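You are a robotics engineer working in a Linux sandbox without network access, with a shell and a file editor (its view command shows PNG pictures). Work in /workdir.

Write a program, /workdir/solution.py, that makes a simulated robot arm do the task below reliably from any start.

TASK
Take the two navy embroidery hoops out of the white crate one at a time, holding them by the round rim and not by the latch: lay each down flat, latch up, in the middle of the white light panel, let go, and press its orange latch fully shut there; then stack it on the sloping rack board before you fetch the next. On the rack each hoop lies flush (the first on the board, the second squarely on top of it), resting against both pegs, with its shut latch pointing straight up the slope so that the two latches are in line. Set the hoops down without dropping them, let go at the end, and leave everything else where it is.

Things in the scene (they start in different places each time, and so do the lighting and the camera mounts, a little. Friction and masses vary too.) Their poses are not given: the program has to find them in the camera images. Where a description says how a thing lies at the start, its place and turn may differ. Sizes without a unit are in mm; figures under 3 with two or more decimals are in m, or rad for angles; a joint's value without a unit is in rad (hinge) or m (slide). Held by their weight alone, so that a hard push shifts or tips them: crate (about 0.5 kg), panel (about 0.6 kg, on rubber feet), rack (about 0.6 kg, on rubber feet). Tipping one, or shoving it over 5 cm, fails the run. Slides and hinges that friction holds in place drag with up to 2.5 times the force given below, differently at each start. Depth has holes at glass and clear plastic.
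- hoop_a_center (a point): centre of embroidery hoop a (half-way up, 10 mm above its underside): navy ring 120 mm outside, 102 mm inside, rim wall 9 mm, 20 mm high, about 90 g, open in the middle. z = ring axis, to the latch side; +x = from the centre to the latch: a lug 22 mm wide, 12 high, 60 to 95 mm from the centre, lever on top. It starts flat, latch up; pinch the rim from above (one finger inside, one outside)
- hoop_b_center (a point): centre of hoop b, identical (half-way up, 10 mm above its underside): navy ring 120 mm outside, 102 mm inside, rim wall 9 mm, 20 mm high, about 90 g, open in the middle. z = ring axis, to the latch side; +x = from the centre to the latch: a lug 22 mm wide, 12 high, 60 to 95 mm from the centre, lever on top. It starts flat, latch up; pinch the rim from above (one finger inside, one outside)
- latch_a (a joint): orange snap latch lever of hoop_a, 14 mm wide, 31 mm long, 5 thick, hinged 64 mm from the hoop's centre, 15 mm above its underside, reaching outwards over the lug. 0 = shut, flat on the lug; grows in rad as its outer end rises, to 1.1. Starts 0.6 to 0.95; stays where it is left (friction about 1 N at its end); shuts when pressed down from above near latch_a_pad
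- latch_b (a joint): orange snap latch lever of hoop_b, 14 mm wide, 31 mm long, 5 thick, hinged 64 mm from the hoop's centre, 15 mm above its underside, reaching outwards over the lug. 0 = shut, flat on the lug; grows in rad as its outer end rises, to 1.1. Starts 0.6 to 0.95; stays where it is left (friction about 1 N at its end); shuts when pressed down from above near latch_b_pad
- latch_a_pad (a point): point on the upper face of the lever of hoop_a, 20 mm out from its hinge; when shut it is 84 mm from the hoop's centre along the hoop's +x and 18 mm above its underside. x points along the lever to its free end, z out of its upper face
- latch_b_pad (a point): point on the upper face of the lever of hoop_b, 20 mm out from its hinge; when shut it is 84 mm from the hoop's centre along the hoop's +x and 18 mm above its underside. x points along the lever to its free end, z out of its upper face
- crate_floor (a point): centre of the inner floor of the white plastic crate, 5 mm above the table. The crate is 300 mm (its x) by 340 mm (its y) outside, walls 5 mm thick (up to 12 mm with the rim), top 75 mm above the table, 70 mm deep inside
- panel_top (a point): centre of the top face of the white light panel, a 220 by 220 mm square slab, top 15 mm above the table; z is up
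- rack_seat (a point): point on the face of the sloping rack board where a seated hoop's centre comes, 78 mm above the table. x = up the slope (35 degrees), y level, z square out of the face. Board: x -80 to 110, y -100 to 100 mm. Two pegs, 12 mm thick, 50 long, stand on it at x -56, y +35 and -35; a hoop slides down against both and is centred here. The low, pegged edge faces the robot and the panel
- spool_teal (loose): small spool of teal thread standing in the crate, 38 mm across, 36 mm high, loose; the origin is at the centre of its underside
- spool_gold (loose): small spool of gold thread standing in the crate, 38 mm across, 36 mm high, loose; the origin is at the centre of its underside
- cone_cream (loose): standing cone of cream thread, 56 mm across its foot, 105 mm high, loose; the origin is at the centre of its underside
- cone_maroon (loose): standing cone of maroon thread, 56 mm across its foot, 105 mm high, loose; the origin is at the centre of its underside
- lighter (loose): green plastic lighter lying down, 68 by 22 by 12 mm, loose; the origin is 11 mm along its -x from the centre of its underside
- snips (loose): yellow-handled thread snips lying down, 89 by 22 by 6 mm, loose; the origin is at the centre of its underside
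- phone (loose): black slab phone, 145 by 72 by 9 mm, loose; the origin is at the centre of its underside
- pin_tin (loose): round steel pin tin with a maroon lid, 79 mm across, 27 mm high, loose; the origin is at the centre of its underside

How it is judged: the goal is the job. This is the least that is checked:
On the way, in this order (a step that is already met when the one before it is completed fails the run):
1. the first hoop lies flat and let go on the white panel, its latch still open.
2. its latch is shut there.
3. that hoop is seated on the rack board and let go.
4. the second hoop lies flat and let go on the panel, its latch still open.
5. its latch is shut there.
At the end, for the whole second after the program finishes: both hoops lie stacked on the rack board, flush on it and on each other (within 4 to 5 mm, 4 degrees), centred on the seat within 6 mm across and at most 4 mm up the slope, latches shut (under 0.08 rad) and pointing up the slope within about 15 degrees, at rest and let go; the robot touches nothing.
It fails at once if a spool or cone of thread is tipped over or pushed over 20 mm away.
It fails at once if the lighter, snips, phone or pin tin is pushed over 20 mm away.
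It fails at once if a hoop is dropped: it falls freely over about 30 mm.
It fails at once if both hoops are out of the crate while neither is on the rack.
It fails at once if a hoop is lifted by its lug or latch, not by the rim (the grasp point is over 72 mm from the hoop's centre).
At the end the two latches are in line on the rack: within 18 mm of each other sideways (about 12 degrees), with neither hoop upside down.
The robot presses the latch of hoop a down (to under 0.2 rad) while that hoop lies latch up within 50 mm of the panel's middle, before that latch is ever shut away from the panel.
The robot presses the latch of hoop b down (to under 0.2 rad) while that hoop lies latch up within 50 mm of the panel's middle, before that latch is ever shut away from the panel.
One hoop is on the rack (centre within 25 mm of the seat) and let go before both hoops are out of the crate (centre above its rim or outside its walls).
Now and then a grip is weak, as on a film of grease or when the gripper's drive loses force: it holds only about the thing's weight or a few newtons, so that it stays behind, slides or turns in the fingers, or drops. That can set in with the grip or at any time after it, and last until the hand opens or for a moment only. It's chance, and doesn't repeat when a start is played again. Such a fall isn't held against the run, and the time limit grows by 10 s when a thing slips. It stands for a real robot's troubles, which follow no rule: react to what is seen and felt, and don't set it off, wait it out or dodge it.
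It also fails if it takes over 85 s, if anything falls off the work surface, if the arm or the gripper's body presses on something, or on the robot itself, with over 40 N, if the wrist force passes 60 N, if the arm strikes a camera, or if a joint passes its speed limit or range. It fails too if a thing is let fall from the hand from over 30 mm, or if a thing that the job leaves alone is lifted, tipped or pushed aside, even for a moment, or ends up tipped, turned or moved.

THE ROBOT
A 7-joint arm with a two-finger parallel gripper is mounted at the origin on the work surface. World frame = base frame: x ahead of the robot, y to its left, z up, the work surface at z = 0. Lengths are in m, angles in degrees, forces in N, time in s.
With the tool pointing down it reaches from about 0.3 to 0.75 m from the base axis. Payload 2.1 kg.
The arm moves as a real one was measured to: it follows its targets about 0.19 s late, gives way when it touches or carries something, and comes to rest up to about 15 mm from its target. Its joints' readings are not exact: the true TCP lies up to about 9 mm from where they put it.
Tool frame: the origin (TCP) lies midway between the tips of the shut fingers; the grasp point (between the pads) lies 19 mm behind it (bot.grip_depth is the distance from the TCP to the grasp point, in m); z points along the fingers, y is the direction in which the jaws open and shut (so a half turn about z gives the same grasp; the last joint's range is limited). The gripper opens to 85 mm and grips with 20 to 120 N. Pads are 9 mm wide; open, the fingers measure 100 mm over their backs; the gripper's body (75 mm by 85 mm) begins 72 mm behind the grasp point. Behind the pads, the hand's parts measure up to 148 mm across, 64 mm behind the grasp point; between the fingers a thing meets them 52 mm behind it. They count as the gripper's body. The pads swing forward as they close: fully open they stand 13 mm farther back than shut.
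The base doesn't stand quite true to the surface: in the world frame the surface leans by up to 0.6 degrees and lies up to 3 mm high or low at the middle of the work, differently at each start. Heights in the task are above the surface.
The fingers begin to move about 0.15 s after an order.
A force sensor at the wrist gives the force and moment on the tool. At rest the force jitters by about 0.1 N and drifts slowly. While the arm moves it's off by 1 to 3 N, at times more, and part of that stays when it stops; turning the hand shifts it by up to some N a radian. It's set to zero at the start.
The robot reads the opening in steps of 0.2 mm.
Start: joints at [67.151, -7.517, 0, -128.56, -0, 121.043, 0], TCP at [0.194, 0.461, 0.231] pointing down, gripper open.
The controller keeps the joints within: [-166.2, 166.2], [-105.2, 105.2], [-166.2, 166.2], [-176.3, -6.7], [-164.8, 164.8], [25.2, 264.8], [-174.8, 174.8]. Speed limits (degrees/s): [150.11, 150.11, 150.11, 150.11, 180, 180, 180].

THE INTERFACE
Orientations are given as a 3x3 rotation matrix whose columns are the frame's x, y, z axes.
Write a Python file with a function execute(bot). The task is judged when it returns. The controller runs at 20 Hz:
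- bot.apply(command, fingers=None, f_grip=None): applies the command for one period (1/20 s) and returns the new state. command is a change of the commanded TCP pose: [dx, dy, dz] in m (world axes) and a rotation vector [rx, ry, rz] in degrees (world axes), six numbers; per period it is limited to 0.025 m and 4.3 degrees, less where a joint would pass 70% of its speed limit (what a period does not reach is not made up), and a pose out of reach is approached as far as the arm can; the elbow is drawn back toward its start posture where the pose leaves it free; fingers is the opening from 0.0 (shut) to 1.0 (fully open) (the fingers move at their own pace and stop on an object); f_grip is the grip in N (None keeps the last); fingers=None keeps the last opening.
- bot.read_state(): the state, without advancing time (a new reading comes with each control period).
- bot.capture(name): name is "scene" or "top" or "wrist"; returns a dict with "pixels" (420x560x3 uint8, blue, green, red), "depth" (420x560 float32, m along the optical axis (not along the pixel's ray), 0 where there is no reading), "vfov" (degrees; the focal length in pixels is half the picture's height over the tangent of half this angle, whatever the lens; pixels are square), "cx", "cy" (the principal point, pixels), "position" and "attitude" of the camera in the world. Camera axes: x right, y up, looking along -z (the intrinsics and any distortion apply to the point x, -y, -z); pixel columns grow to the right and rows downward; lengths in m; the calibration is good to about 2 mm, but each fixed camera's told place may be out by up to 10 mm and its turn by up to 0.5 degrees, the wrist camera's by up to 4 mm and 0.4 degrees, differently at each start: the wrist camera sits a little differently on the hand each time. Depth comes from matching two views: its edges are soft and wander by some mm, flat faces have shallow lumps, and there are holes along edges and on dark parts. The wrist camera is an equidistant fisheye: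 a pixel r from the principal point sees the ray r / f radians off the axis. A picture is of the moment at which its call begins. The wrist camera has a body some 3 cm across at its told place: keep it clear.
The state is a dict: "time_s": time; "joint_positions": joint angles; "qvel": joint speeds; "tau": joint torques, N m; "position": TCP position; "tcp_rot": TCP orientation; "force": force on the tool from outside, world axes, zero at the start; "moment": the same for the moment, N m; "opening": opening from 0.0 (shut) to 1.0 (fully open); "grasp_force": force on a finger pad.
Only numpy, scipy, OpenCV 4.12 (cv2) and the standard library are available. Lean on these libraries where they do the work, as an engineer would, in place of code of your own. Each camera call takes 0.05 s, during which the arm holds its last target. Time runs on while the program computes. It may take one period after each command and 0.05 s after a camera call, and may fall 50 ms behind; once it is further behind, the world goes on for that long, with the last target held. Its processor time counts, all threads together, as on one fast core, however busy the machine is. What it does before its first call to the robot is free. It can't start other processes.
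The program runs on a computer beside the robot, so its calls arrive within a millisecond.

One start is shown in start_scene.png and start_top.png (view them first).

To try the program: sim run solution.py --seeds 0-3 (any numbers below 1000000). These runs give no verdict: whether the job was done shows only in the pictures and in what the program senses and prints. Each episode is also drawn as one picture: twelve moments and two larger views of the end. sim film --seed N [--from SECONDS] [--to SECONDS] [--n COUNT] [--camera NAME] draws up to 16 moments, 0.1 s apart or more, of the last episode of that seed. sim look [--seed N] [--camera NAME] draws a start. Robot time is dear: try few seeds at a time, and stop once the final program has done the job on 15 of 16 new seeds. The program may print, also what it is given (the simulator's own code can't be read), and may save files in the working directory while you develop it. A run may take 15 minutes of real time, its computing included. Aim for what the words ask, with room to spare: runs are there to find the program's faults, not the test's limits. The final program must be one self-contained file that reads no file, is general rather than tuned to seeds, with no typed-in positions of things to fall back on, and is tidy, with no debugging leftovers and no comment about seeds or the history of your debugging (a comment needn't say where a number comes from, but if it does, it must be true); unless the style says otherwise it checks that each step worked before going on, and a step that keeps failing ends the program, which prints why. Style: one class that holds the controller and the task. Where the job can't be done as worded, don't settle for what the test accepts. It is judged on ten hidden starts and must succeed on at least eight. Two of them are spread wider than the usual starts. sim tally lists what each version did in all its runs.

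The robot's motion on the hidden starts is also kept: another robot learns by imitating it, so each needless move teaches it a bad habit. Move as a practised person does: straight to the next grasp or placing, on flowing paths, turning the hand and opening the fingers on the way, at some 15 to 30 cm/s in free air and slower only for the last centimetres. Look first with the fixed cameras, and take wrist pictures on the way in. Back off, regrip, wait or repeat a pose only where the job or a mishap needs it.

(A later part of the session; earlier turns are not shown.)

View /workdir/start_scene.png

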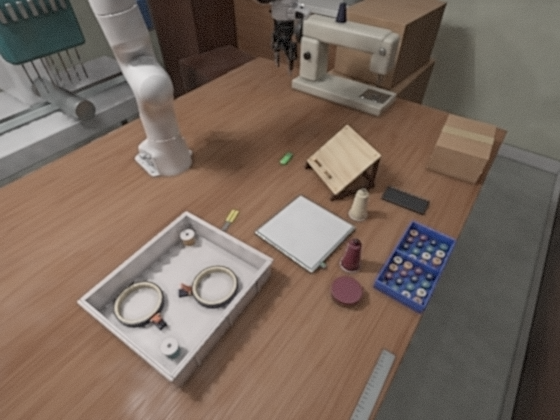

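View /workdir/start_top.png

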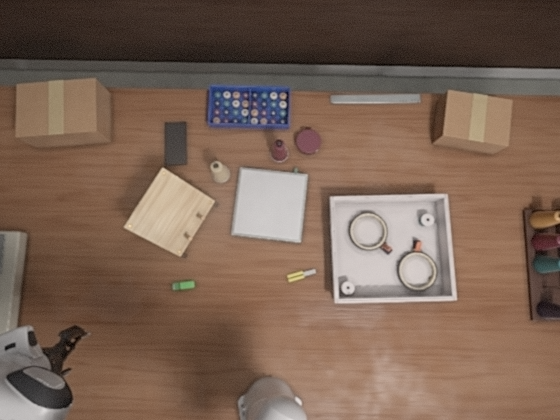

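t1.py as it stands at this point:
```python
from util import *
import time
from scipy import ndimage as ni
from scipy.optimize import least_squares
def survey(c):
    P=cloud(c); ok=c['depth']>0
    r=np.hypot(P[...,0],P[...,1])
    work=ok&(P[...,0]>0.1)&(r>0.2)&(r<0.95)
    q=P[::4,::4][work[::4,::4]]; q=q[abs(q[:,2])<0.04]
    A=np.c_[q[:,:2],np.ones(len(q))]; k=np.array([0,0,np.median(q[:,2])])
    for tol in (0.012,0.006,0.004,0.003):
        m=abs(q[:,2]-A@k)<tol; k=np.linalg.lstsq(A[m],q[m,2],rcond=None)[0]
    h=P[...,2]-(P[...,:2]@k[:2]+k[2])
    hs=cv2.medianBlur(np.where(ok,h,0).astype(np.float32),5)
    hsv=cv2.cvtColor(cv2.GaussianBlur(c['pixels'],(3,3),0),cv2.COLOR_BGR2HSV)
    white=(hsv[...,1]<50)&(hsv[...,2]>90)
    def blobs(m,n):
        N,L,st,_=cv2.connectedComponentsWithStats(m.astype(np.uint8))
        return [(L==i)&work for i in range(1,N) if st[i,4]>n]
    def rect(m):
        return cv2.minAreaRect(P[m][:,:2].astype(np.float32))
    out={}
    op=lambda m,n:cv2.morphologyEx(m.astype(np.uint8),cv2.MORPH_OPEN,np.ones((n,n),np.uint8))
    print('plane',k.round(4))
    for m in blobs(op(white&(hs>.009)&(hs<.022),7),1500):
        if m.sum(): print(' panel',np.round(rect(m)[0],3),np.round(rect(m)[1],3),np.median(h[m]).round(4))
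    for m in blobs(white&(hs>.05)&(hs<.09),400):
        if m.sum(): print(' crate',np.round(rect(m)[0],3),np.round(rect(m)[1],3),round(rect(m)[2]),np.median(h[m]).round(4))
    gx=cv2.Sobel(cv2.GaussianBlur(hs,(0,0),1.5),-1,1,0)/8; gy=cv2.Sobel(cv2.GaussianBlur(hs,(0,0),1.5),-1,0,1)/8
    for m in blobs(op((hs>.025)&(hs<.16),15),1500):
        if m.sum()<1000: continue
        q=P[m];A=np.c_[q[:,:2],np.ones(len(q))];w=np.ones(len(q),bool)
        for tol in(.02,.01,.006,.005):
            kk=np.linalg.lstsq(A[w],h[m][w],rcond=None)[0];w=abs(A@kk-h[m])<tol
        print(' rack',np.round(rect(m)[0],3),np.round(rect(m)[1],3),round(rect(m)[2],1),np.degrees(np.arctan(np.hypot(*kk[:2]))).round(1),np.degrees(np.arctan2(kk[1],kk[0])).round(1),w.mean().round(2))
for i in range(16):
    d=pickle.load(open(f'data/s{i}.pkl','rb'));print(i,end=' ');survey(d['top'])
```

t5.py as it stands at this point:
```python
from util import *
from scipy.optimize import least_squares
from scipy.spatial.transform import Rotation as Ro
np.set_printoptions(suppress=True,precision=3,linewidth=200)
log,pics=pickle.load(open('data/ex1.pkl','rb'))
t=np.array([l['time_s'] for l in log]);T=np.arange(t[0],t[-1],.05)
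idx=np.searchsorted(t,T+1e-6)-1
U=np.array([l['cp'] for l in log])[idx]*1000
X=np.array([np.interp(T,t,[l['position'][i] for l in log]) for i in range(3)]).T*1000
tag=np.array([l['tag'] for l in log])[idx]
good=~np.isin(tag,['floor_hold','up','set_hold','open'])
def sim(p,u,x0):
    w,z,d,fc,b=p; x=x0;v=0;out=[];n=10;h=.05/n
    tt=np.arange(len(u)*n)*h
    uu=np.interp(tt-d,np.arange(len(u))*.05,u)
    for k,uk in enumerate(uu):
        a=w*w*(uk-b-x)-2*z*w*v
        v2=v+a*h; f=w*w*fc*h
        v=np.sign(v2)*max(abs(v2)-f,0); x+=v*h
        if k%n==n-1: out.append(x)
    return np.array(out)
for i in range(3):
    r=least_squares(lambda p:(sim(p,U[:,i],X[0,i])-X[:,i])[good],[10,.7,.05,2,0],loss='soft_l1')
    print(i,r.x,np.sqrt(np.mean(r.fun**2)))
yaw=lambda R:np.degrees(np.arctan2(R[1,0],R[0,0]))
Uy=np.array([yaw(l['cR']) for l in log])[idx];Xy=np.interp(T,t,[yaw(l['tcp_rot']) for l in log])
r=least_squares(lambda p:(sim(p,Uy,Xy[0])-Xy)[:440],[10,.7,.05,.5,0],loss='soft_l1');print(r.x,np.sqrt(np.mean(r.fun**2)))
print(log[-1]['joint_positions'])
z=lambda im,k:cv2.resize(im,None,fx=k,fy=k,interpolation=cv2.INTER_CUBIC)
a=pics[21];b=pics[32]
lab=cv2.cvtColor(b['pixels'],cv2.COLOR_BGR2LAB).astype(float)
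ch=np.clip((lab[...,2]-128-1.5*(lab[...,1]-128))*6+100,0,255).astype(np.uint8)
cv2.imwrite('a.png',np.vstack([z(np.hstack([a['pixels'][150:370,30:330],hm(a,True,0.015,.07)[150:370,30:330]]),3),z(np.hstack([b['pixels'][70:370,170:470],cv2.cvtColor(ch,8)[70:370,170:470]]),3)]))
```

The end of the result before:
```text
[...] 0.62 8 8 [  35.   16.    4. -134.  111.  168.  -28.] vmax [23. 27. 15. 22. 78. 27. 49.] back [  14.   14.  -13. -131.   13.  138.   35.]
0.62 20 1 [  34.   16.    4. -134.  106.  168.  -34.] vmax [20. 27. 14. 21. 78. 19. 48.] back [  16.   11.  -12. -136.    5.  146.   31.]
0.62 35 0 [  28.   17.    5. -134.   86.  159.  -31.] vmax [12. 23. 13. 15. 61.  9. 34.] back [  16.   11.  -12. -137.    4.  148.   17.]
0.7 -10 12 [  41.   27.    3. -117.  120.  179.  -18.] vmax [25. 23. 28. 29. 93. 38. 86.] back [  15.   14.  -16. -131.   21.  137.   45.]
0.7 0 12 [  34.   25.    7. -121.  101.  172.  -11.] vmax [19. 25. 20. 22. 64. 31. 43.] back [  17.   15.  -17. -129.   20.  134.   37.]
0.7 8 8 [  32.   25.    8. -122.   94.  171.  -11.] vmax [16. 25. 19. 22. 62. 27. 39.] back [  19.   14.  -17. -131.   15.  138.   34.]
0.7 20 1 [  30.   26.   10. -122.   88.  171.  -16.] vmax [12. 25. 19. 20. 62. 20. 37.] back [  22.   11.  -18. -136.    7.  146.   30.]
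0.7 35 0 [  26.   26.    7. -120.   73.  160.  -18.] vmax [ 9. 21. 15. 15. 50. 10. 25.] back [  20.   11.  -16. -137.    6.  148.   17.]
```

```bash
cd /workdir; cat > part1.py <<'E'
"""Take two embroidery hoops out of a crate, shut their latches on the light panel and stack them on the rack.

The overhead camera gives the layout; wrist pictures taken on the way correct each grasp and placing.
Frames are 4x4 matrices. A hoop's frame lies at the centre of its underside, x to the latch, z up its axis.
Lengths are in m, angles in rad, forces in N.
"""
from collections import deque
from itertools import product
from types import SimpleNamespace

import cv2
import numpy as np
from numpy.linalg import inv, norm
from scipy import ndimage
from scipy.optimize import least_squares
from scipy.spatial import cKDTree
from scipy.spatial.transform import Rotation

UP = np.array([0.0, 0.0, 1.0])

# The things.
HOOP_HEIGHT = 0.020
RIM_RADIUS = 0.0555             # middle of the rim wall
SEAM_RADIUS = 0.0560            # where the cream lining meets the navy ring
HINGE = np.array([0.064, 0.0, 0.015])
LEVER_HALF_THICKNESS = 0.0025
PANEL_SIDE, PANEL_HEIGHT = 0.220, 0.015
RACK_SLOPE, SEAT_HEIGHT = np.radians(35), 0.078
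BOARD_LOW, BOARD_HIGH, BOARD_HALF_WIDTH = -0.080, 0.110, 0.100

# The overhead map of the bench.
MAP_ORIGIN, MAP_CELL, MAP_SHAPE = np.array([0.0, -0.9]), 0.003, (330, 600)


# ---------------------------------------------------------------- geometry

def unit(v):
    return v / np.maximum(norm(v, axis=-1, keepdims=True), 1e-12)


def wrap(angle):
    return (angle + np.pi) % (2 * np.pi) - np.pi


def azimuth(v):
    return np.arctan2(v[..., 1], v[..., 0])


def heading(angle):
    return np.stack([np.cos(angle), np.sin(angle), np.zeros_like(angle)], axis=-1)


def angle_between(a, b):
    return np.arctan2(norm(np.cross(a, b)), a @ b)


def frame(origin, x, z):
    """The frame at origin with axis z, and its x axis as near to x as can be."""
    z = unit(np.asarray(z, float))
    y = unit(np.cross(z, x))
    result = np.eye(4)
    result[:3] = np.column_stack([np.cross(y, z), y, z, origin])
    return result


def shift(x, y, z):
    return frame([x, y, z], [1, 0, 0], UP)


def to_world(pose, points):
    return points @ pose[:3, :3].T + pose[:3, 3]


def to_local(pose, points):
    return (points - pose[:3, 3]) @ pose[:3, :3]


def circle(radius, height, count):
    return radius * heading(np.linspace(0, 2 * np.pi, count, endpoint=False)) + height * UP


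def fit_plane(points, tolerances, guess=None):
    """Coefficients of z = a x + b y + c through most of the points, and which points lie on that plane."""
    rows = np.column_stack([points[:, :2], np.ones(len(points))]).astype(float)
    plane = np.linalg.lstsq(rows, points[:, 2])[0] if guess is None else guess
    for tolerance in tolerances:
        on = abs(rows @ plane - points[:, 2]) < tolerance
        plane = np.linalg.lstsq(rows[on], points[on, 2])[0]
    return plane, on


def plane_normal(plane):
    return unit(np.array([-plane[0], -plane[1], 1.0]))


def densest(values, width):
    """The middle of the densest cluster of values."""
    values = np.sort(values)
    counts = np.searchsorted(values, values + width) - np.searchsorted(values, values - width)
    return values[abs(values - values[counts.argmax()]) < width].mean()


# ---------------------------------------------------------------- pictures

def focal_length(shot):
    return shot["depth"].shape[0] / 2 / np.tan(np.radians(shot["vfov"]) / 2)


def pixel_rays(shot, fisheye):
    """Each pixel's ray in the camera's frame, scaled to unit depth."""
    row, column = np.indices(shot["depth"].shape)
    x, y = (column - shot["cx"]) / focal_length(shot), (row - shot["cy"]) / focal_length(shot)
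    off_axis = np.maximum(np.hypot(x, y), 1e-9)
    stretch = np.tan(off_axis) / off_axis if fisheye else 1.0
    return np.dstack([x * stretch, -y * stretch, -np.ones_like(x)]).astype(np.float32)


def camera_pose(shot):
    pose = np.eye(4)
    pose[:3, :3], pose[:3, 3] = shot["attitude"], shot["position"]
    return pose


def make_view(shot, rays, camera, fisheye):
    """A picture as Lab colour, world rays and world points."""
    rays = cv2.transform(rays, camera[:3, :3])
    lab = cv2.cvtColor(shot["pixels"], cv2.COLOR_BGR2LAB).astype(np.float32) - np.float32([0, 128, 128])
    return SimpleNamespace(lab=cv2.GaussianBlur(lab, (0, 0), 0.7), rays=rays, valid=shot["depth"] > 0,
                           points=rays * shot["depth"][..., None] + camera[:3, 3].astype(np.float32),
                           camera=camera, fisheye=fisheye, focal=focal_length(shot), cx=shot["cx"], cy=shot["cy"])


def sample(view, image, points):
    """The image's values where a 2-d array of world points appears; zero outside the picture."""
    x, y, z = np.moveaxis(to_local(view.camera, points), -1, 0)
    across = np.maximum(np.hypot(x, y), 1e-9)
    scale = view.focal * (np.arctan2(across, -z) / across if view.fisheye else -1 / z)
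    return cv2.remap(image, np.float32(view.cx + scale * x), np.float32(view.cy - scale * y), cv2.INTER_LINEAR)


def wrist_camera_error(points):
    """How far off the wrist camera sees the fully open hand, from its points in the tool frame."""
    x, y, z = points.T
    pads = (z > -0.045) & (z < -0.020) & (abs(x) < 0.020) & (abs(y) > 0.030) & (abs(y) < 0.065)
    dx = densest(x[pads], 0.001) + 0.0045
    dy = (np.percentile(y[pads & (y > 0)], 10) + np.percentile(y[pads & (y < 0)], 90)) / 2
    # The knuckles' inner faces form a V whose width tells the height.
    flare, level, half_width = 0.82, -0.092, 0.0444
    knuckles = (abs(z - level) < 0.008) & (abs(x - dx + 0.006) < 0.007) & (abs(y) > 0.030) & (abs(y) < 0.058)
    seen = np.mean([densest((abs(y) - flare * (z - level))[knuckles & (side * y > 0)], 0.001) for side in (1, -1)])
    return np.array([dx, dy, (half_width - seen) / flare])


# ---------------------------------------------------------------- the overhead view

def table_plane(view):
    points = view.points[::4, ::4][view.valid[::4, ::4]]
    points = points[(points[:, 0] > 0.2) & (norm(points[:, :2], axis=1) < 0.9) & (abs(points[:, 2]) < 0.04)]
    return fit_plane(points, (0.012, 0.006, 0.004, 0.003), np.array([0, 0, np.median(points[:, 2])]))[0]


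def heights(view, table):
    """Each pixel's height above the table, with small holes filled."""
    height = np.float32(view.points[..., 2] - view.points[..., :2] @ table[:2] - table[2]) * view.valid
    return np.where(view.valid, height, cv2.medianBlur(height, 5))


def blobs(view, mask, thickness):
    """The world points of each large patch of the mask that is at least so many pixels thick."""
    mask = cv2.morphologyEx(np.uint8(mask), cv2.MORPH_OPEN, np.ones((thickness, thickness), np.uint8))
    count, labels, stats, _ = cv2.connectedComponentsWithStats(mask)
    return [view.points[(labels == i) & view.valid] for i in range(1, count) if stats[i, cv2.CC_STAT_AREA] > 1200]


def find_panel(view, table, height):
    white = norm(view.lab[..., 1:], axis=-1) < 10
    for points in blobs(view, white & (abs(cv2.medianBlur(height, 5) - PANEL_HEIGHT) < 0.006), 7):
        centre, sides, _ = cv2.minAreaRect(np.float32(points[:, :2]))
        if np.allclose(sides, PANEL_SIDE, atol=0.025):
            return frame([*centre, table @ [*centre, 1] + PANEL_HEIGHT], [1, 0, 0], plane_normal(table))
    raise RuntimeError("the light panel is not to be seen")


def find_rack(view, table, height):
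    """The frame of the rack's seat."""
    for points in blobs(view, (height > 0.025) & (height < 0.16), 15):
        plane, on = fit_plane(points, (0.02, 0.01, 0.006, 0.005))
        normal = plane_normal(plane)
        if abs(angle_between(normal, UP) - RACK_SLOPE) > np.radians(6) or on.mean() < 0.5:
            continue
        board = frame(points[on].mean(axis=0), UP, normal)
        low, high = np.percentile(to_local(board, points[on])[:, 1], (3, 97))
        above_table = board[2, 3] - table @ [*board[:2, 3], 1]
        return board @ shift((SEAT_HEIGHT - above_table) / np.sin(RACK_SLOPE), (low + high) / 2, 0)
    raise RuntimeError("the rack is not to be seen")


def find_flat_hoops(view, table, height):
    """Rough frames of the hoops that lie flat, the clearest first."""
    smooth = cv2.GaussianBlur(height, (0, 0), 0.8)
    ridges = np.minimum(cv2.morphologyEx(smooth, cv2.MORPH_TOPHAT, np.ones((9, 9), np.uint8)), 0.014)
    cells = np.moveaxis(np.indices(MAP_SHAPE), 0, -1) * MAP_CELL + MAP_ORIGIN
    grid = np.dstack([cells, cells @ table[:2] + table[2] + HOOP_HEIGHT + 0.005])
    margin = 25
    radius = np.hypot(*(np.indices((2 * margin + 1,) * 2) - margin)) * MAP_CELL
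    ring = np.float32(np.exp(-((radius - RIM_RADIUS) / 0.005) ** 2))
    match = cv2.matchTemplate(sample(view, ridges, grid), ring, cv2.TM_CCOEFF_NORMED)
    hoops = []
    while match.max() > 0.45 and len(hoops) < 2:
        column, row = cv2.minMaxLoc(match)[3]
        cv2.circle(match, (column, row), 15, 0, -1)
        centre = grid[row + margin, column + margin]
        offset = view.points - np.float32(centre)
        distance = np.hypot(offset[..., 0], offset[..., 1])
        floor = np.median(view.points[view.valid & (distance < 0.035), 2])
        around = view.valid & (abs(distance - 0.077) < 0.015) & (abs(view.points[..., 2] - floor - 0.028) < 0.020)
        bearings, redness = heading(azimuth(offset[around])), np.maximum(view.lab[around, 1] - 5, 0)
        alike = bearings @ bearings.T > np.cos(0.2)
        latch = (alike[(alike @ redness).argmax()] * redness) @ bearings + 1e-6
        hoops.append(frame([*centre[:2], floor], latch, plane_normal(table)))
    return hoops


def find_obstacles(view, height, hoops):
    """World points on everything that stands on the bench, except the arm and the hoops."""
    arm = ndimage.maximum_filter(height > 0.19, 13)
    points = view.points[view.valid & ~arm & (height > 0.022)]
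    reach = norm(points[:, :2], axis=1)
    keep = (reach > 0.24) & (reach < 0.95)
    for hoop in hoops:
        x, y, z = to_local(hoop, points).T
        keep &= (z > 0.045) | ((np.hypot(x, y) > 0.067) & (np.hypot(x - 0.080, y) > 0.024))
    return points[keep]


# ---------------------------------------------------------------- the wrist view

def seam_pixels(view):
    """Points, rays and cream-ward directions of the pixels where cream borders on something dark."""
    light = np.ascontiguousarray(view.lab[..., 0])
    gx, gy = cv2.Sobel(light, cv2.CV_16S, 1, 0), cv2.Sobel(light, cv2.CV_16S, 0, 1)
    edges = (cv2.Canny(gx, gy, 50, 80, L2gradient=True) > 0) & view.valid
    pixels = np.argwhere(edges[4:-4, 4:-4]) + 4
    here = tuple(pixels.T)
    uphill = unit(np.column_stack([gy[here], gx[here]]).astype(float))
    bright, dark = (tuple(np.rint(pixels + steps * uphill).astype(int).T) for steps in (3, -2))
    x, y, z = to_local(view.tool, view.points[here]).T
    on_hand = (abs(x) < 0.030) & (abs(y) < 0.080) & (z < -0.028)
    keep = ((view.lab[bright][:, 2] > 5) & (view.lab[bright][:, 1] < 0.45 * view.lab[bright][:, 2])
            & (light[dark] < 0.7 * light[bright]) & ~on_hand)
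    rays = unit(view.rays[here][keep])
    return view.points[here][keep], rays, unit(unit(view.rays[bright][keep]) - rays)


def ring_consensus(points, inward, eye):
    """The circle of the seam's size that most points agree with (RANSAC), as a frame, or None."""
    a, b, c = points[np.random.default_rng(0).integers(len(points), size=(3, 5000))].astype(float)
    u, v = b - a, c - a
    normal = np.cross(u, v)
    area = np.sum(normal ** 2, axis=1, keepdims=True) + 1e-18
    spoke = np.cross(np.sum(u * u, axis=1)[:, None] * v - np.sum(v * v, axis=1)[:, None] * u, normal) / (2 * area)
    plausible = np.flatnonzero((abs(norm(spoke, axis=1) - SEAM_RADIUS) < 0.004) & (area[:, 0] > 0.0012 ** 2))[:150]
    if not len(plausible):
        return None
    centres, normals = (a + spoke)[plausible], unit(normal[plausible])
    stride = len(points) // 400 + 1
    offset = centres[:, None] - points[::stride]
    agree = ((abs(norm(offset, axis=2) - SEAM_RADIUS) < 0.003)
             & (abs(np.einsum("hpi,hi->hp", offset, normals)) < 0.004)
             & (np.einsum("hpi,pi->hp", offset, inward[::stride]) > 0.015))
    best = agree.sum(axis=1).argmax()
    return frame(centres[best], spoke[plausible[best]], normals[best] * np.sign(normals[best] @ (eye - centres[best])))


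def refine_ring(ring, points, rays, inward, eye):
    """Fits the ring to the seam's rays and depths. Returns it and the share of its circumference that was seen."""
    local = to_local(ring, points)
    on = ((abs(norm(local[:, :2], axis=1) - SEAM_RADIUS) < 0.004) & (abs(local[:, 2]) < 0.006)
          & (np.sum((ring[:3, 3] - points) * inward, axis=1) > 0.015))
    if on.sum() < 40:
        return ring, 0.0
    local, rays, eye = local[on], rays[on] @ ring[:3, :3], to_local(ring, eye)

    def misfit(p):
        normal = plane_normal(p[3:])
        hits = eye + rays * ((p[:3] - eye) @ normal / (rays @ normal))[:, None]
        return np.concatenate([norm(hits - p[:3], axis=1) - SEAM_RADIUS, 0.3 * (local - p[:3]) @ normal])

    fit = least_squares(misfit, np.zeros(5), loss="soft_l1", f_scale=0.0005, x_scale=[1, 1, 1, 20, 20], max_nfev=8)
    close = abs(fit.fun[:len(local)]) < 0.0015
    seen = np.mean(np.histogram(azimuth(local[close]), 36, (-np.pi, np.pi))[0] > 1)
    return ring @ frame(fit.x[:3], [1, 0, 0], plane_normal(fit.x[3:])), seen


def find_latch(view, hoop):
    """The latch's bearing in the hoop's frame and the lever's angle, or None if it is hidden."""
    _, red, yellow = cv2.split(view.lab)
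    orange = cv2.erode(np.uint8((red > 13) & (red + yellow > 0.30 * view.lab[..., 0] + 8)), np.ones((3, 3), np.uint8))
    local = to_local(hoop, view.points[(orange > 0) & view.valid])
    out, up = norm(local[:, :2], axis=1) - HINGE[0], local[:, 2] - HINGE[2]
    length = np.hypot(out, up)
    lever = (out > 0.003) & (up > -0.003) & (length > 0.010) & (length < 0.034)
    if lever.sum() < 25:
        return None
    bearings = azimuth(local[lever])
    middle = azimuth(np.median(heading(bearings), axis=0))
    spread = wrap(bearings - middle)
    on = abs(spread) < 0.2
    if on.sum() < 25:
        return None
    angles = np.arctan2(up, out)[lever] - np.arcsin(LEVER_HALF_THICKNESS / length[lever])
    return middle + np.mean(np.percentile(spread[on], (10, 90))), np.median(angles[on])


def find_hoop(view, expected, within, other=None):
    """The hoop whose centre is within the given distance of the expected one and is not the other hoop.

    Returns its frame and its lever's angle (None if the latch is hidden: then the expected x axis is kept), or None.
    """
    points, rays, inward = seam_pixels(view)
    eye = view.camera[:3, 3]
    keep = norm(points - expected[:3, 3], axis=1) < within + 0.065
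    for _ in range(3):
        ring = ring_consensus(points[keep], inward[keep], eye) if keep.sum() > 60 else None
        if ring is None:
            return None
        ring, seen = refine_ring(ring, points[keep], rays[keep], inward[keep], eye)
        hoop = frame(to_world(ring, -HOOP_HEIGHT * UP), expected[:3, 0], ring[:3, 2])
        distance = norm(hoop[:3, 3] - expected[:3, 3])
        is_other = other is not None and norm(hoop[:3, 3] - other[:3, 3]) < min(distance, 0.030)
        if seen > 0.3 and distance < within and not is_other:
            latch = find_latch(view, hoop)
            if latch is None:
                return hoop, None
            return hoop @ frame(np.zeros(3), heading(latch[0]), UP), latch[1]
        local = to_local(ring, points)
        keep &= np.hypot(norm(local[:, :2], axis=1) - SEAM_RADIUS, local[:, 2]) > 0.005
    return None


def refine_panel(view, panel):
    """The panel's frame with its height and lean taken from the wrist view."""
    local = to_local(panel, view.points[::3, ::3][view.valid[::3, ::3]])
    local = local[(norm(local[:, :2], axis=1) < 0.095) & (abs(local[:, 2]) < 0.018)]
    if len(local) < 300:
        return panel
    plane, _ = fit_plane(local, (0.003, 0.002), np.array([0, 0, densest(local[:, 2], 0.002)]))
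    return panel @ frame(plane[2] * UP, [1, 0, 0], plane_normal(plane))


def refine_rack(view, seat, within):
    """The seat's frame from the board's plane and its outline in the wrist view, or None."""
    local = to_local(seat, view.points[::3, ::3][view.valid[::3, ::3]])
    local = local[(abs(local[:, 0] - 0.015) < 0.085) & (abs(local[:, 1]) < 0.090) & (abs(local[:, 2]) < 0.018)]
    if len(local) < 300:
        return None
    plane, _ = fit_plane(local, (0.005, 0.003, 0.002), np.array([0, 0, densest(local[:, 2], 0.003)]))
    seat = seat @ frame(plane[2] * UP, [1, 0, 0], plane_normal(plane))

    # Scan outwards across each edge for the end of the board's yellow, where nothing stands in front of it.
    yellow = view.lab[..., 2] - 1.5 * view.lab[..., 1]
    level = (view.points @ np.float32(seat[:3, 2]) - np.float32(seat[:3, 2] @ seat[:3, 3])) * view.valid
    steps = np.arange(-within - 0.008, within + 0.008, 0.0005)
    along = np.linspace(-0.085, 0.085, 35)
    middle = np.array([(BOARD_LOW + BOARD_HIGH) / 2, 0, 0])
    rows, offsets = [], []
    for outward in heading(np.arange(4) * np.pi / 2):
        half = abs(outward) @ [(BOARD_HIGH - BOARD_LOW) / 2, BOARD_HALF_WIDTH, 0]
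        edge = middle + half * outward + along[:, None] * np.cross(UP, outward)
        scan = to_world(seat, edge[:, None] + steps[:, None] * outward)
        drop = -ndimage.gaussian_filter1d(sample(view, yellow, scan), 3, order=1)
        above = sample(view, level, scan)
        for point, change, rise in zip(edge, drop, above):
            i = 16 + change[16:-16].argmax()
            if change[i] > 0.5 and abs(rise[i - 14]) < 0.003 and rise[i + 14] < -0.005 and rise[i - 14:i + 14].max() < 0.004:
                rows.append([*outward[:2], np.cross(point, outward)[2]])
                offsets.append(steps[i])
    if len(rows) < 16 or np.abs(rows)[:, :2].sum(axis=0).min() < 6:
        return None
    rows, offsets = np.array(rows), np.array(offsets)
    x, y, turn = least_squares(lambda p: rows @ p - offsets, np.zeros(3), loss="soft_l1", f_scale=0.0007).x
    return seat @ frame([x, y, 0], heading(turn), UP)
E
cat > t6.py <<'E'
from part1 import *
import pickle,time
np.set_printoptions(suppress=True,precision=1,linewidth=200)
def tool_of(s):
    T=np.eye(4);T[:3,:3]=s['tcp_rot'];T[:3,3]=s['position'];return T
def desc(T): return '%s az %.1f tilt %.1f'%(T[:3,3]*1000,np.degrees(azimuth(T[:3,0])),np.degrees(angle_between(T[:3,2],UP)))
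def setup(d):
    c=d['top'];v=make_view(c,pixel_rays(c,False),camera_pose(c),False);tb=table_plane(v);h=heights(v,tb)
    P,Rk,H=find_panel(v,tb,h),find_rack(v,tb,h),find_flat_hoops(v,tb,h);ob=find_obstacles(v,h,H)
    w=d['wrist'];rays=pixel_rays(w,True);mount=inv(tool_of(d['state']))@camera_pose(w)
    err=wrist_camera_error(make_view(w,rays,mount,True).points[w['depth']>0])
    def wv(w):
        tool=camera_pose(w)@inv(mount);v=make_view(w,rays,tool@shift(*-err)@mount,True);v.tool=tool;return v
    return v,P,Rk,H,ob,err,wv
if __name__=='__main__':
  ims=[]
  for i in range(16):
    d=pickle.load(open(f'data/s{i}.pkl','rb'));t=time.time()
    v,P,Rk,H,ob,err,wv=setup(d);t=time.time()-t
    r=refine_rack(wv(d['wrist']),Rk,.025)
    print(i,'%.2f'%t,err*1000,len(ob),desc(Rk),'|',None if r is None else desc(inv(Rk)@r))
    im=d['top']['pixels'].copy()
    def px(p):
        x,y,z=to_local(v.camera,p);return int((v.cx-v.focal*x/z)*2),int((v.cy+v.focal*y/z)*2)
    im=cv2.resize(im,None,fx=2,fy=2)
    for T in H+[Rk,P]: cv2.line(im,px(to_world(T,UP*.015)),px(to_world(T,np.array([.06,0,.015]))),(0,255,0),1)
    ims.append(im[260:640,560:960])
  cv2.imwrite('a.png',np.vstack([np.hstack(ims[i:i+4]) for i in range(0,16,4)]))
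  d=pickle.load(open(f'data/s0.pkl','rb'));v,P,Rk,H,ob,err,wv=setup(d)
  log,pics=pickle.load(open('data/ex1.pkl','rb'))
  print([desc(h) for h in H],desc(P))
  for i,p in enumerate(pics):
    if p['name']!='wrist':continue
    t=time.time();v=wv(p);t1=time.time()
    e=H[0] if i<14 else v.tool@frame([0,.0555,.007],[0,1,0],-UP) if i<22 else P
    r=find_hoop(v,e,.04);t2=time.time()
    print(i,p['tag'],'%.0f %.0f ms'%((t1-t)*1e3,(t2-t1)*1e3),r and (desc(r[0]),r[1] and round(r[1],2),desc(inv(v.tool)@r[0]) if 12<i<22 else ''))
    if r:
        l=to_local(r[0],v.points[v.valid]);rr=norm(l[:,:2],axis=1);print('      floor',np.median(l[(rr<.04)&(l[:,2]<.01),2])*1e3,'rim',np.median(l[(abs(rr-.0555)<.002)&(abs(l[:,2]-.02)<.005),2])*1e3)
    if 17<i<28: print('      panel',desc(refine_panel(v,P)))
    if i>27:
        t=time.time();r=refine_rack(v,Rk,.025);print('      rack',None if r is None else desc(r),time.time()-t)
E
OMP_NUM_THREADS=1 OPENBLAS_NUM_THREADS=1 python3 t6.py
```

View /workdir/a.png

```text
Traceback (most recent call last):
  File "/workdir/t6.py", line 19, in <module>
    v,P,Rk,H,ob,err,wv=setup(d);t=time.time()-t
                       ~~~~~^^^
  File "/workdir/t6.py", line 9, in setup
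    P,Rk,H=find_panel(v,tb,h),find_rack(v,tb,h),find_flat_hoops(v,tb,h);ob=find_obstacles(v,h,H)
           ~~~~~~~~~~^^^^^^^^
  File "/workdir/part1.py", line 178, in find_panel
    centre, sides, _ = cv2.minAreaRect(np.float32(points[:, :2]))
                       ~~~~~~~~~~~~~~~^^^^^^^^^^^^^^^^^^^^^^^^^^^
cv2.error: OpenCV(4.12.0) /io/opencv/modules/imgproc/src/convhull.cpp:143: error: (-215:Assertion failed) total >= 0 && (depth == CV_32F || depth == CV_32S) in function 'convexHull'
```

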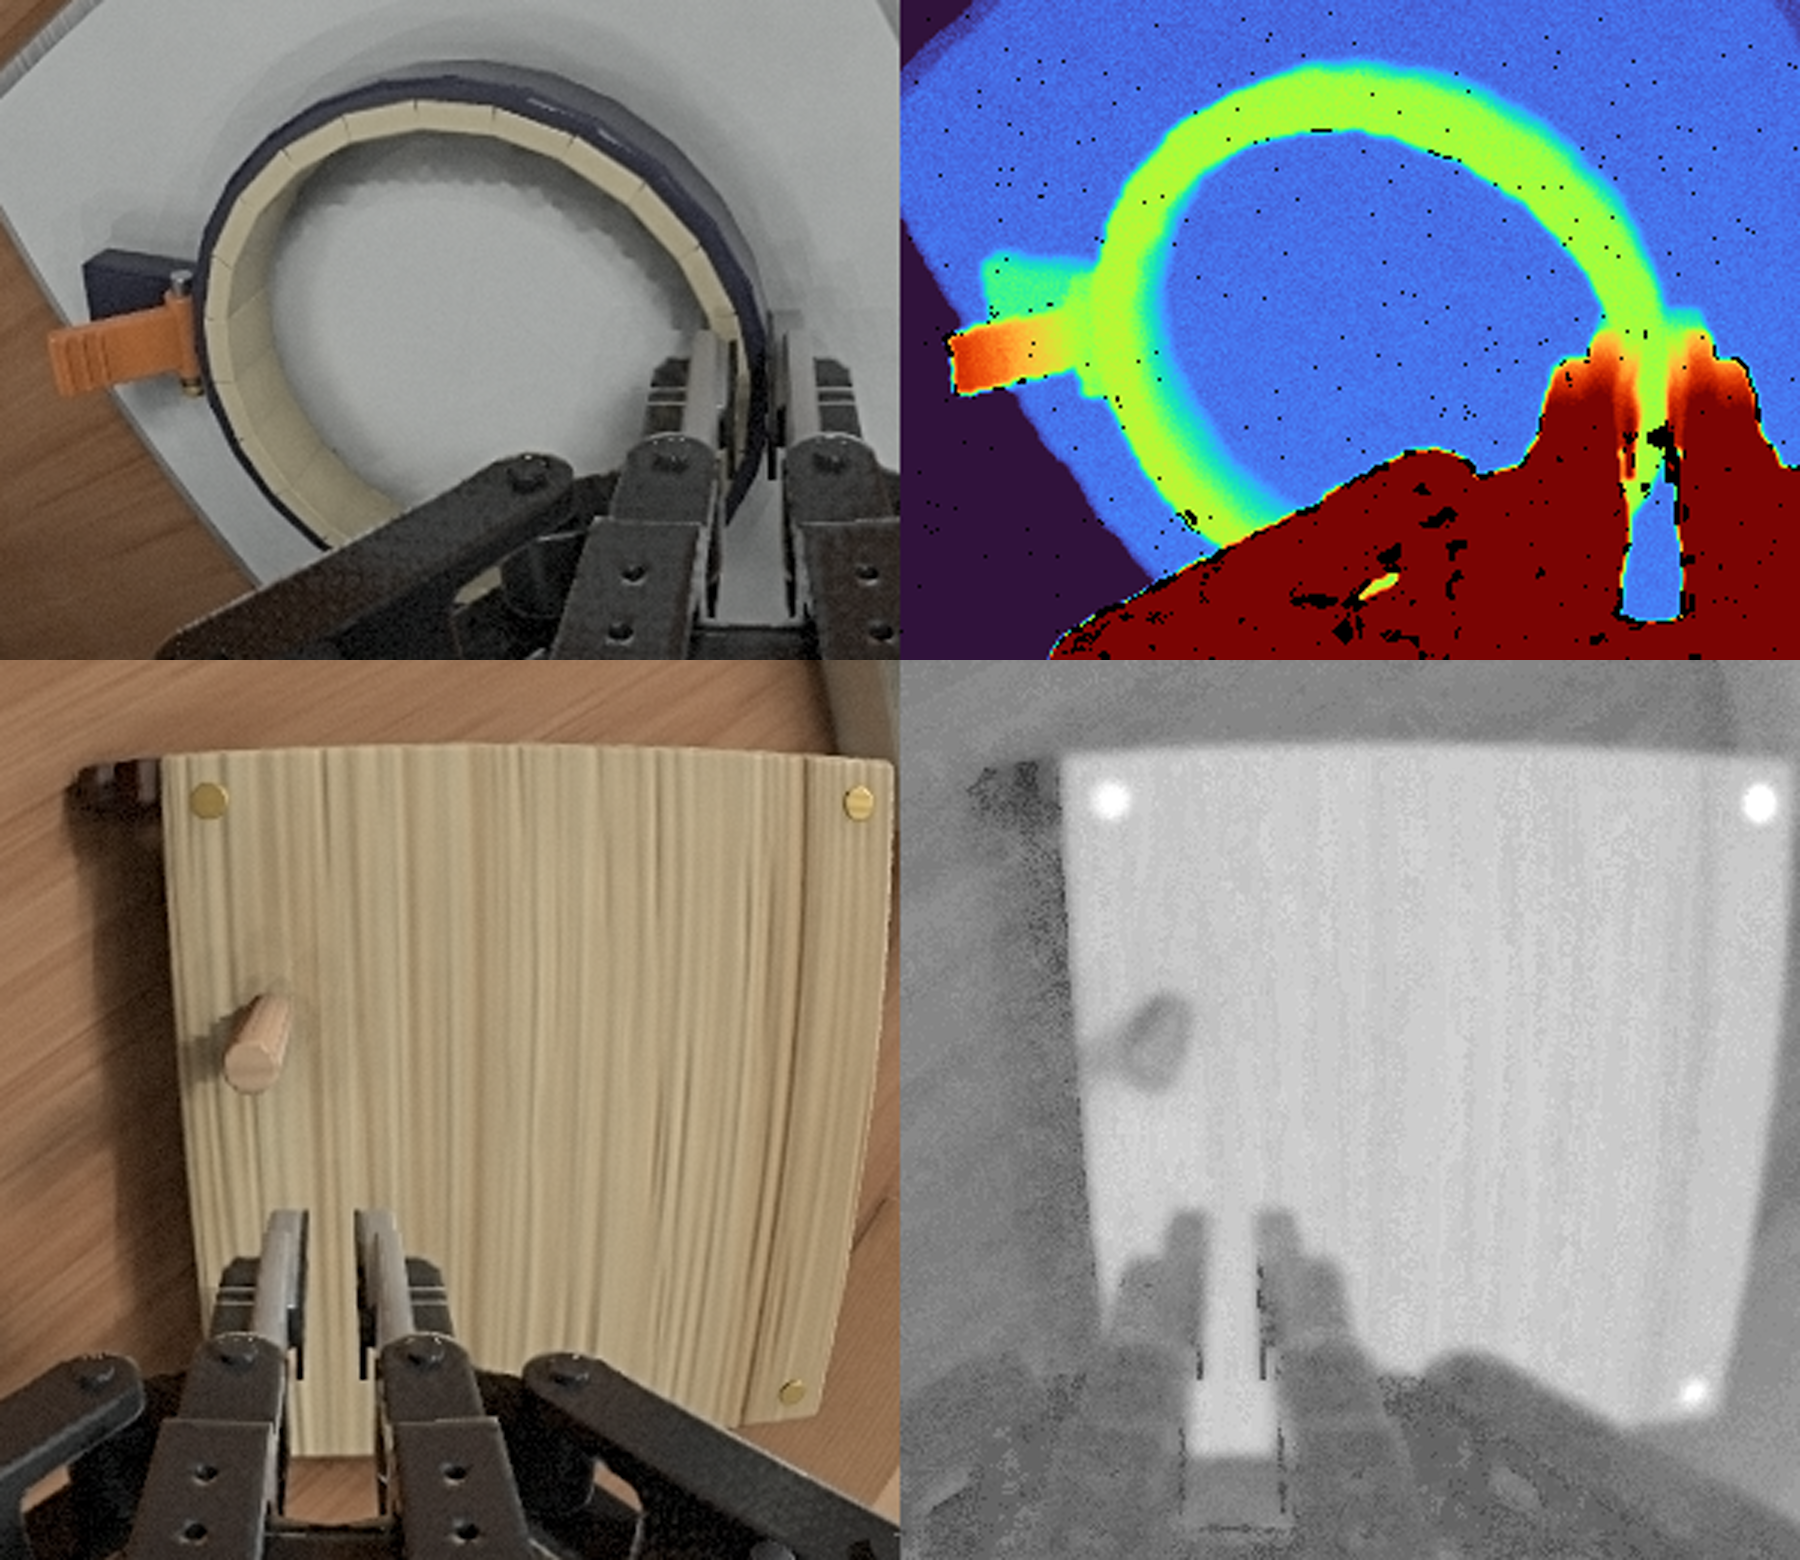

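```bash
cd /workdir; sed -i 's/cv2.minAreaRect(np.float32(points\[:, :2\]))/cv2.minAreaRect(points[:, :2].copy())/' part1.py; OMP_NUM_THREADS=1 OPENBLAS_NUM_THREADS=1 python3 t6.py
```

```text
0 0.16 [ 1.2 -1.9 -0.9] 11582 [424.8 421.3  90.5] az 65.7 tilt 35.2 | [ 4.9  8.7 -4.2] az 0.2 tilt 0.9
1 0.07 [ 1.2  1.7 -0.1] 11819 [537.8 462.7  77.8] az 50.2 tilt 34.9 | [  7.4 -11.6   0.7] az -0.3 tilt 0.6
2 0.06 [ 3.  -1.5  1. ] 10999 [553.4 367.5  87.7] az 58.7 tilt 35.0 | [ 0.4  9.3 -7.4] az 0.4 tilt 1.1
3 0.05 [-2.8 -1.6  2.5] 11597 [518.5 392.2  77. ] az 65.0 tilt 35.8 | [11.7  4.2 -0.8] az -0.7 tilt 0.3
4 0.06 [-0.7 -0.9 -1.3] 12149 [543.9 422.2  84. ] az 60.5 tilt 34.9 | [ 13.5   6.1 -11.5] az 1.1 tilt 1.2
5 0.06 [-1.3 -0.7  3.6] 11802 [520.2 342.6  72.6] az 64.8 tilt 34.6 | [17.9  0.1  2.3] az 0.8 tilt 1.2
6 0.07 [ 0.7  0.7 -0.2] 11365 [458.9 385.   82.4] az 51.6 tilt 34.4 | [ 9.4  8.6 -9.8] az 0.7 tilt 1.4
7 0.06 [-0.6 -2.5 -0.8] 11518 [583.1 386.4  73.7] az 54.5 tilt 34.4 | [ 3.4 12.6  4.3] az 1.7 tilt 1.5
8 0.07 [ 0.2 -2.  -2.5] 11322 [466.3 328.2  82.1] az 63.1 tilt 34.2 | None
9 0.06 [ 0.1  0.1 -0.4] 11562 [538.2 251.4  82. ] az 64.2 tilt 35.5 | [15.1  1.3 -9.8] az 0.9 tilt 0.9
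10 0.06 [ 2.9 -2.   1.8] 12617 [455.3 399.4  74.7] az 60.6 tilt 34.6 | [15.7 -8.5 -9.8] az 1.3 tilt 1.4
11 0.06 [-1.9 -0.7 -2.5] 11786 [457.  471.7  74. ] az 62.3 tilt 34.4 | [ 6.1 -0.   4.9] az 1.3 tilt 1.2
12 0.06 [1.8 1.9 2.5] 11428 [572.8 336.3  83.5] az 57.7 tilt 35.6 | [12.2  6.3 -5.9] az 0.0 tilt 0.4
13 0.06 [-0.6 -2.9 -1.7] 12171 [436.9 431.6  85.8] az 57.8 tilt 35.1 | [-0.5  5.6 -2.2] az -0.3 tilt 0.3
14 0.06 [ 1.  -1.6 -0.4] 11770 [555.1 414.2  83. ] az 62.5 tilt 34.4 | [ 4.6 -6.6 -3.6] az 1.4 tilt 1.0
15 0.06 [-1.   2.9 -2.4] 11986 [481.  288.1  83.7] az 57.2 tilt 35.6 | [ 7.1 -3.4 -8.5] az 0.1 tilt 0.7
['[ 429.  -369.    12.5] az 161.9 tilt 0.4', '[ 540.  -273.    12.8] az 126.3 tilt 0.4'] [594.4 113.7  25.1] az 0.0 tilt 0.4
0 start 19 4 ms None
1 m1_m 5 3 ms None
2 m1_m 7 4 ms None
3 m1_m 6 4 ms None
4 m1_m 4 3 ms None
5 m2_m 4 10 ms ('[ 436.6 -377.7   11.1] az 161.9 tilt 0.3', None, '')
      floor 0.6338830137033735 rim 19.826056402247207
6 m2_m 9 14 ms ('[ 435.1 -378.    10.5] az 161.9 tilt 1.6', None, '')
      floor 1.5272587568673401 rim 20.145974708837294
7 m2_m 4 16 ms ('[ 428.8 -381.6   10.4] az 159.9 tilt 0.6', np.float64(0.88), '')
      floor 0.7448674195779628 rim 20.232877961480405
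8 m2_m 5 14 ms ('[ 425.  -383.     9.8] az 160.6 tilt 1.2', np.float64(0.95), '')
      floor 0.8410679391595126 rim 20.255441560562776
9 h150 5 15 ms ('[ 423.8 -383.7    9.2] az 161.1 tilt 1.1', np.float64(0.96), '')
      floor 1.035426814874788 rim 20.509586607958685
10 h70 6 13 ms ('[ 423.6 -383.1    8.3] az 160.8 tilt 1.0', np.float64(0.96), '')
      floor 1.056459558721384 rim 20.475768481246913
11 h30 6 16 ms ('[ 423.6 -382.8    8. ] az 160.7 tilt 0.8', np.float64(0.97), '')
      floor 0.9856195903159773 rim 20.485023645503418
12 floor 6 12 ms ('[ 423.5 -382.6    7.6] az 160.8 tilt 0.7', np.float64(0.94), '')
      floor 0.8941491331330184 rim 20.48142528169535
13 closed 6 14 ms ('[ 427.7 -381.6    8.1] az 158.5 tilt 0.8', np.float64(0.94), '[ 8.2 55.4  6.2] az 96.9 tilt 179.4')
      floor 0.5300708241583938 rim 20.252457514694544
14 lifted 5 12 ms ('[ 430.4 -382.5  119.9] az 158.6 tilt 1.5', np.float64(0.93), '[ 8.2 55.3  6.3] az 96.9 tilt 179.2')
      floor -109.91815792171265 rim 20.240430060402307
16 carry_m 5 11 ms ('[ 441.9 -352.5  114.7] az 162.5 tilt 1.1', np.float64(0.94), '[ 8.2 55.3  6.3] az 96.9 tilt 179.2')
      floor -104.83489444064014 rim 20.258175124263488
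17 carry_m 6 15 ms ('[ 486.  -206.9  116.9] az -174.9 tilt 1.7', np.float64(0.94), '[ 8.1 55.4  6.5] az 96.9 tilt 179.2')
      floor -101.08747666628142 rim 20.3045813727842
18 carry_m 5 14 ms ('[536.  -25.8 122.1] az -145.6 tilt 1.2', np.float64(0.92), '[ 8.1 55.3  6.4] az 96.8 tilt 179.2')
      floor -115.30690365542551 rim 20.3222093698362
      panel [594.4 113.7  21.8] az 0.0 tilt 0.4
19 carry_m 6 14 ms ('[585.5  97.4 120.8] az -125.7 tilt 1.7', np.float64(0.92), '[ 8.1 55.2  6.4] az 96.6 tilt 179.2')
      floor -98.22748842938694 rim 20.20590779207677
      panel [594.4 113.7  22.4] az 0.0 tilt 0.6
20 over 5 13 ms ('[598.1 109.7 119.2] az -122.4 tilt 1.2', np.float64(0.92), '[ 8.1 55.2  6.4] az 96.5 tilt 179.2')
      floor -96.55515500220727 rim 20.21835645380572
      panel [594.4 113.7  22.4] az 0.0 tilt 0.6
21 set 5 17 ms ('[598.  108.   21.8] az -122.0 tilt 0.3', np.float64(0.92), '[ 8.1 55.3  6.2] az 96.4 tilt 179.3')
      floor -0.13747027009841492 rim 20.275776260771295
      panel [594.4 113.7  21.7] az 0.0 tilt 0.6
22 released 6 15 ms ('[598.2 107.7  20.8] az -121.6 tilt 0.6', np.float64(0.93), '')
      floor 1.0443702628654157 rim 20.53444529183712
      panel [594.4 113.7  21.9] az 0.0 tilt 0.6
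23 up2 6 16 ms ('[598.6 107.4  21.3] az -121.8 tilt 0.8', np.float64(0.97), '')
      floor 1.0611746793163923 rim 20.46630270575044
      panel [594.4 113.7  22.3] az 0.0 tilt 0.6
24 latch 5 14 ms ('[595.  107.9  20.9] az -121.5 tilt 0.8', np.float64(0.84), '')
      floor 0.9555231717709033 rim 20.511735201167436
      panel [594.4 113.7  21.9] az 0.0 tilt 0.6
27 rack_m 5 13 ms ('[595.8 107.7  21.7] az -121.8 tilt 0.8', np.float64(0.86), '')
      floor 0.9984245658115299 rim 20.513265013624874
      panel [594.4 113.7  22.7] az 0.0 tilt 0.6
28 rack_m 6 11 ms ('[598.2 110.   23.3] az 0.0 tilt 0.7', None, '')
      floor 1.0613720219162268 rim 19.87464698142754
      rack [416.2 415.6  84. ] az 67.2 tilt 35.3 0.007996082305908203
29 rack_m 7 7 ms None
      rack [418.9 417.4  85.4] az 67.0 tilt 35.2 0.009938716888427734
30 rack_m 5 4 ms None
      rack [420.2 418.3  86.4] az 66.8 tilt 35.2 0.008736371994018555
31 rack120 6 5 ms None
      rack [420.2 418.3  86.3] az 66.8 tilt 35.1 0.009292125701904297
32 rack70 6 5 ms None
      rack [419.9 417.8  85.4] az 66.5 tilt 35.0 0.009290933609008789
```

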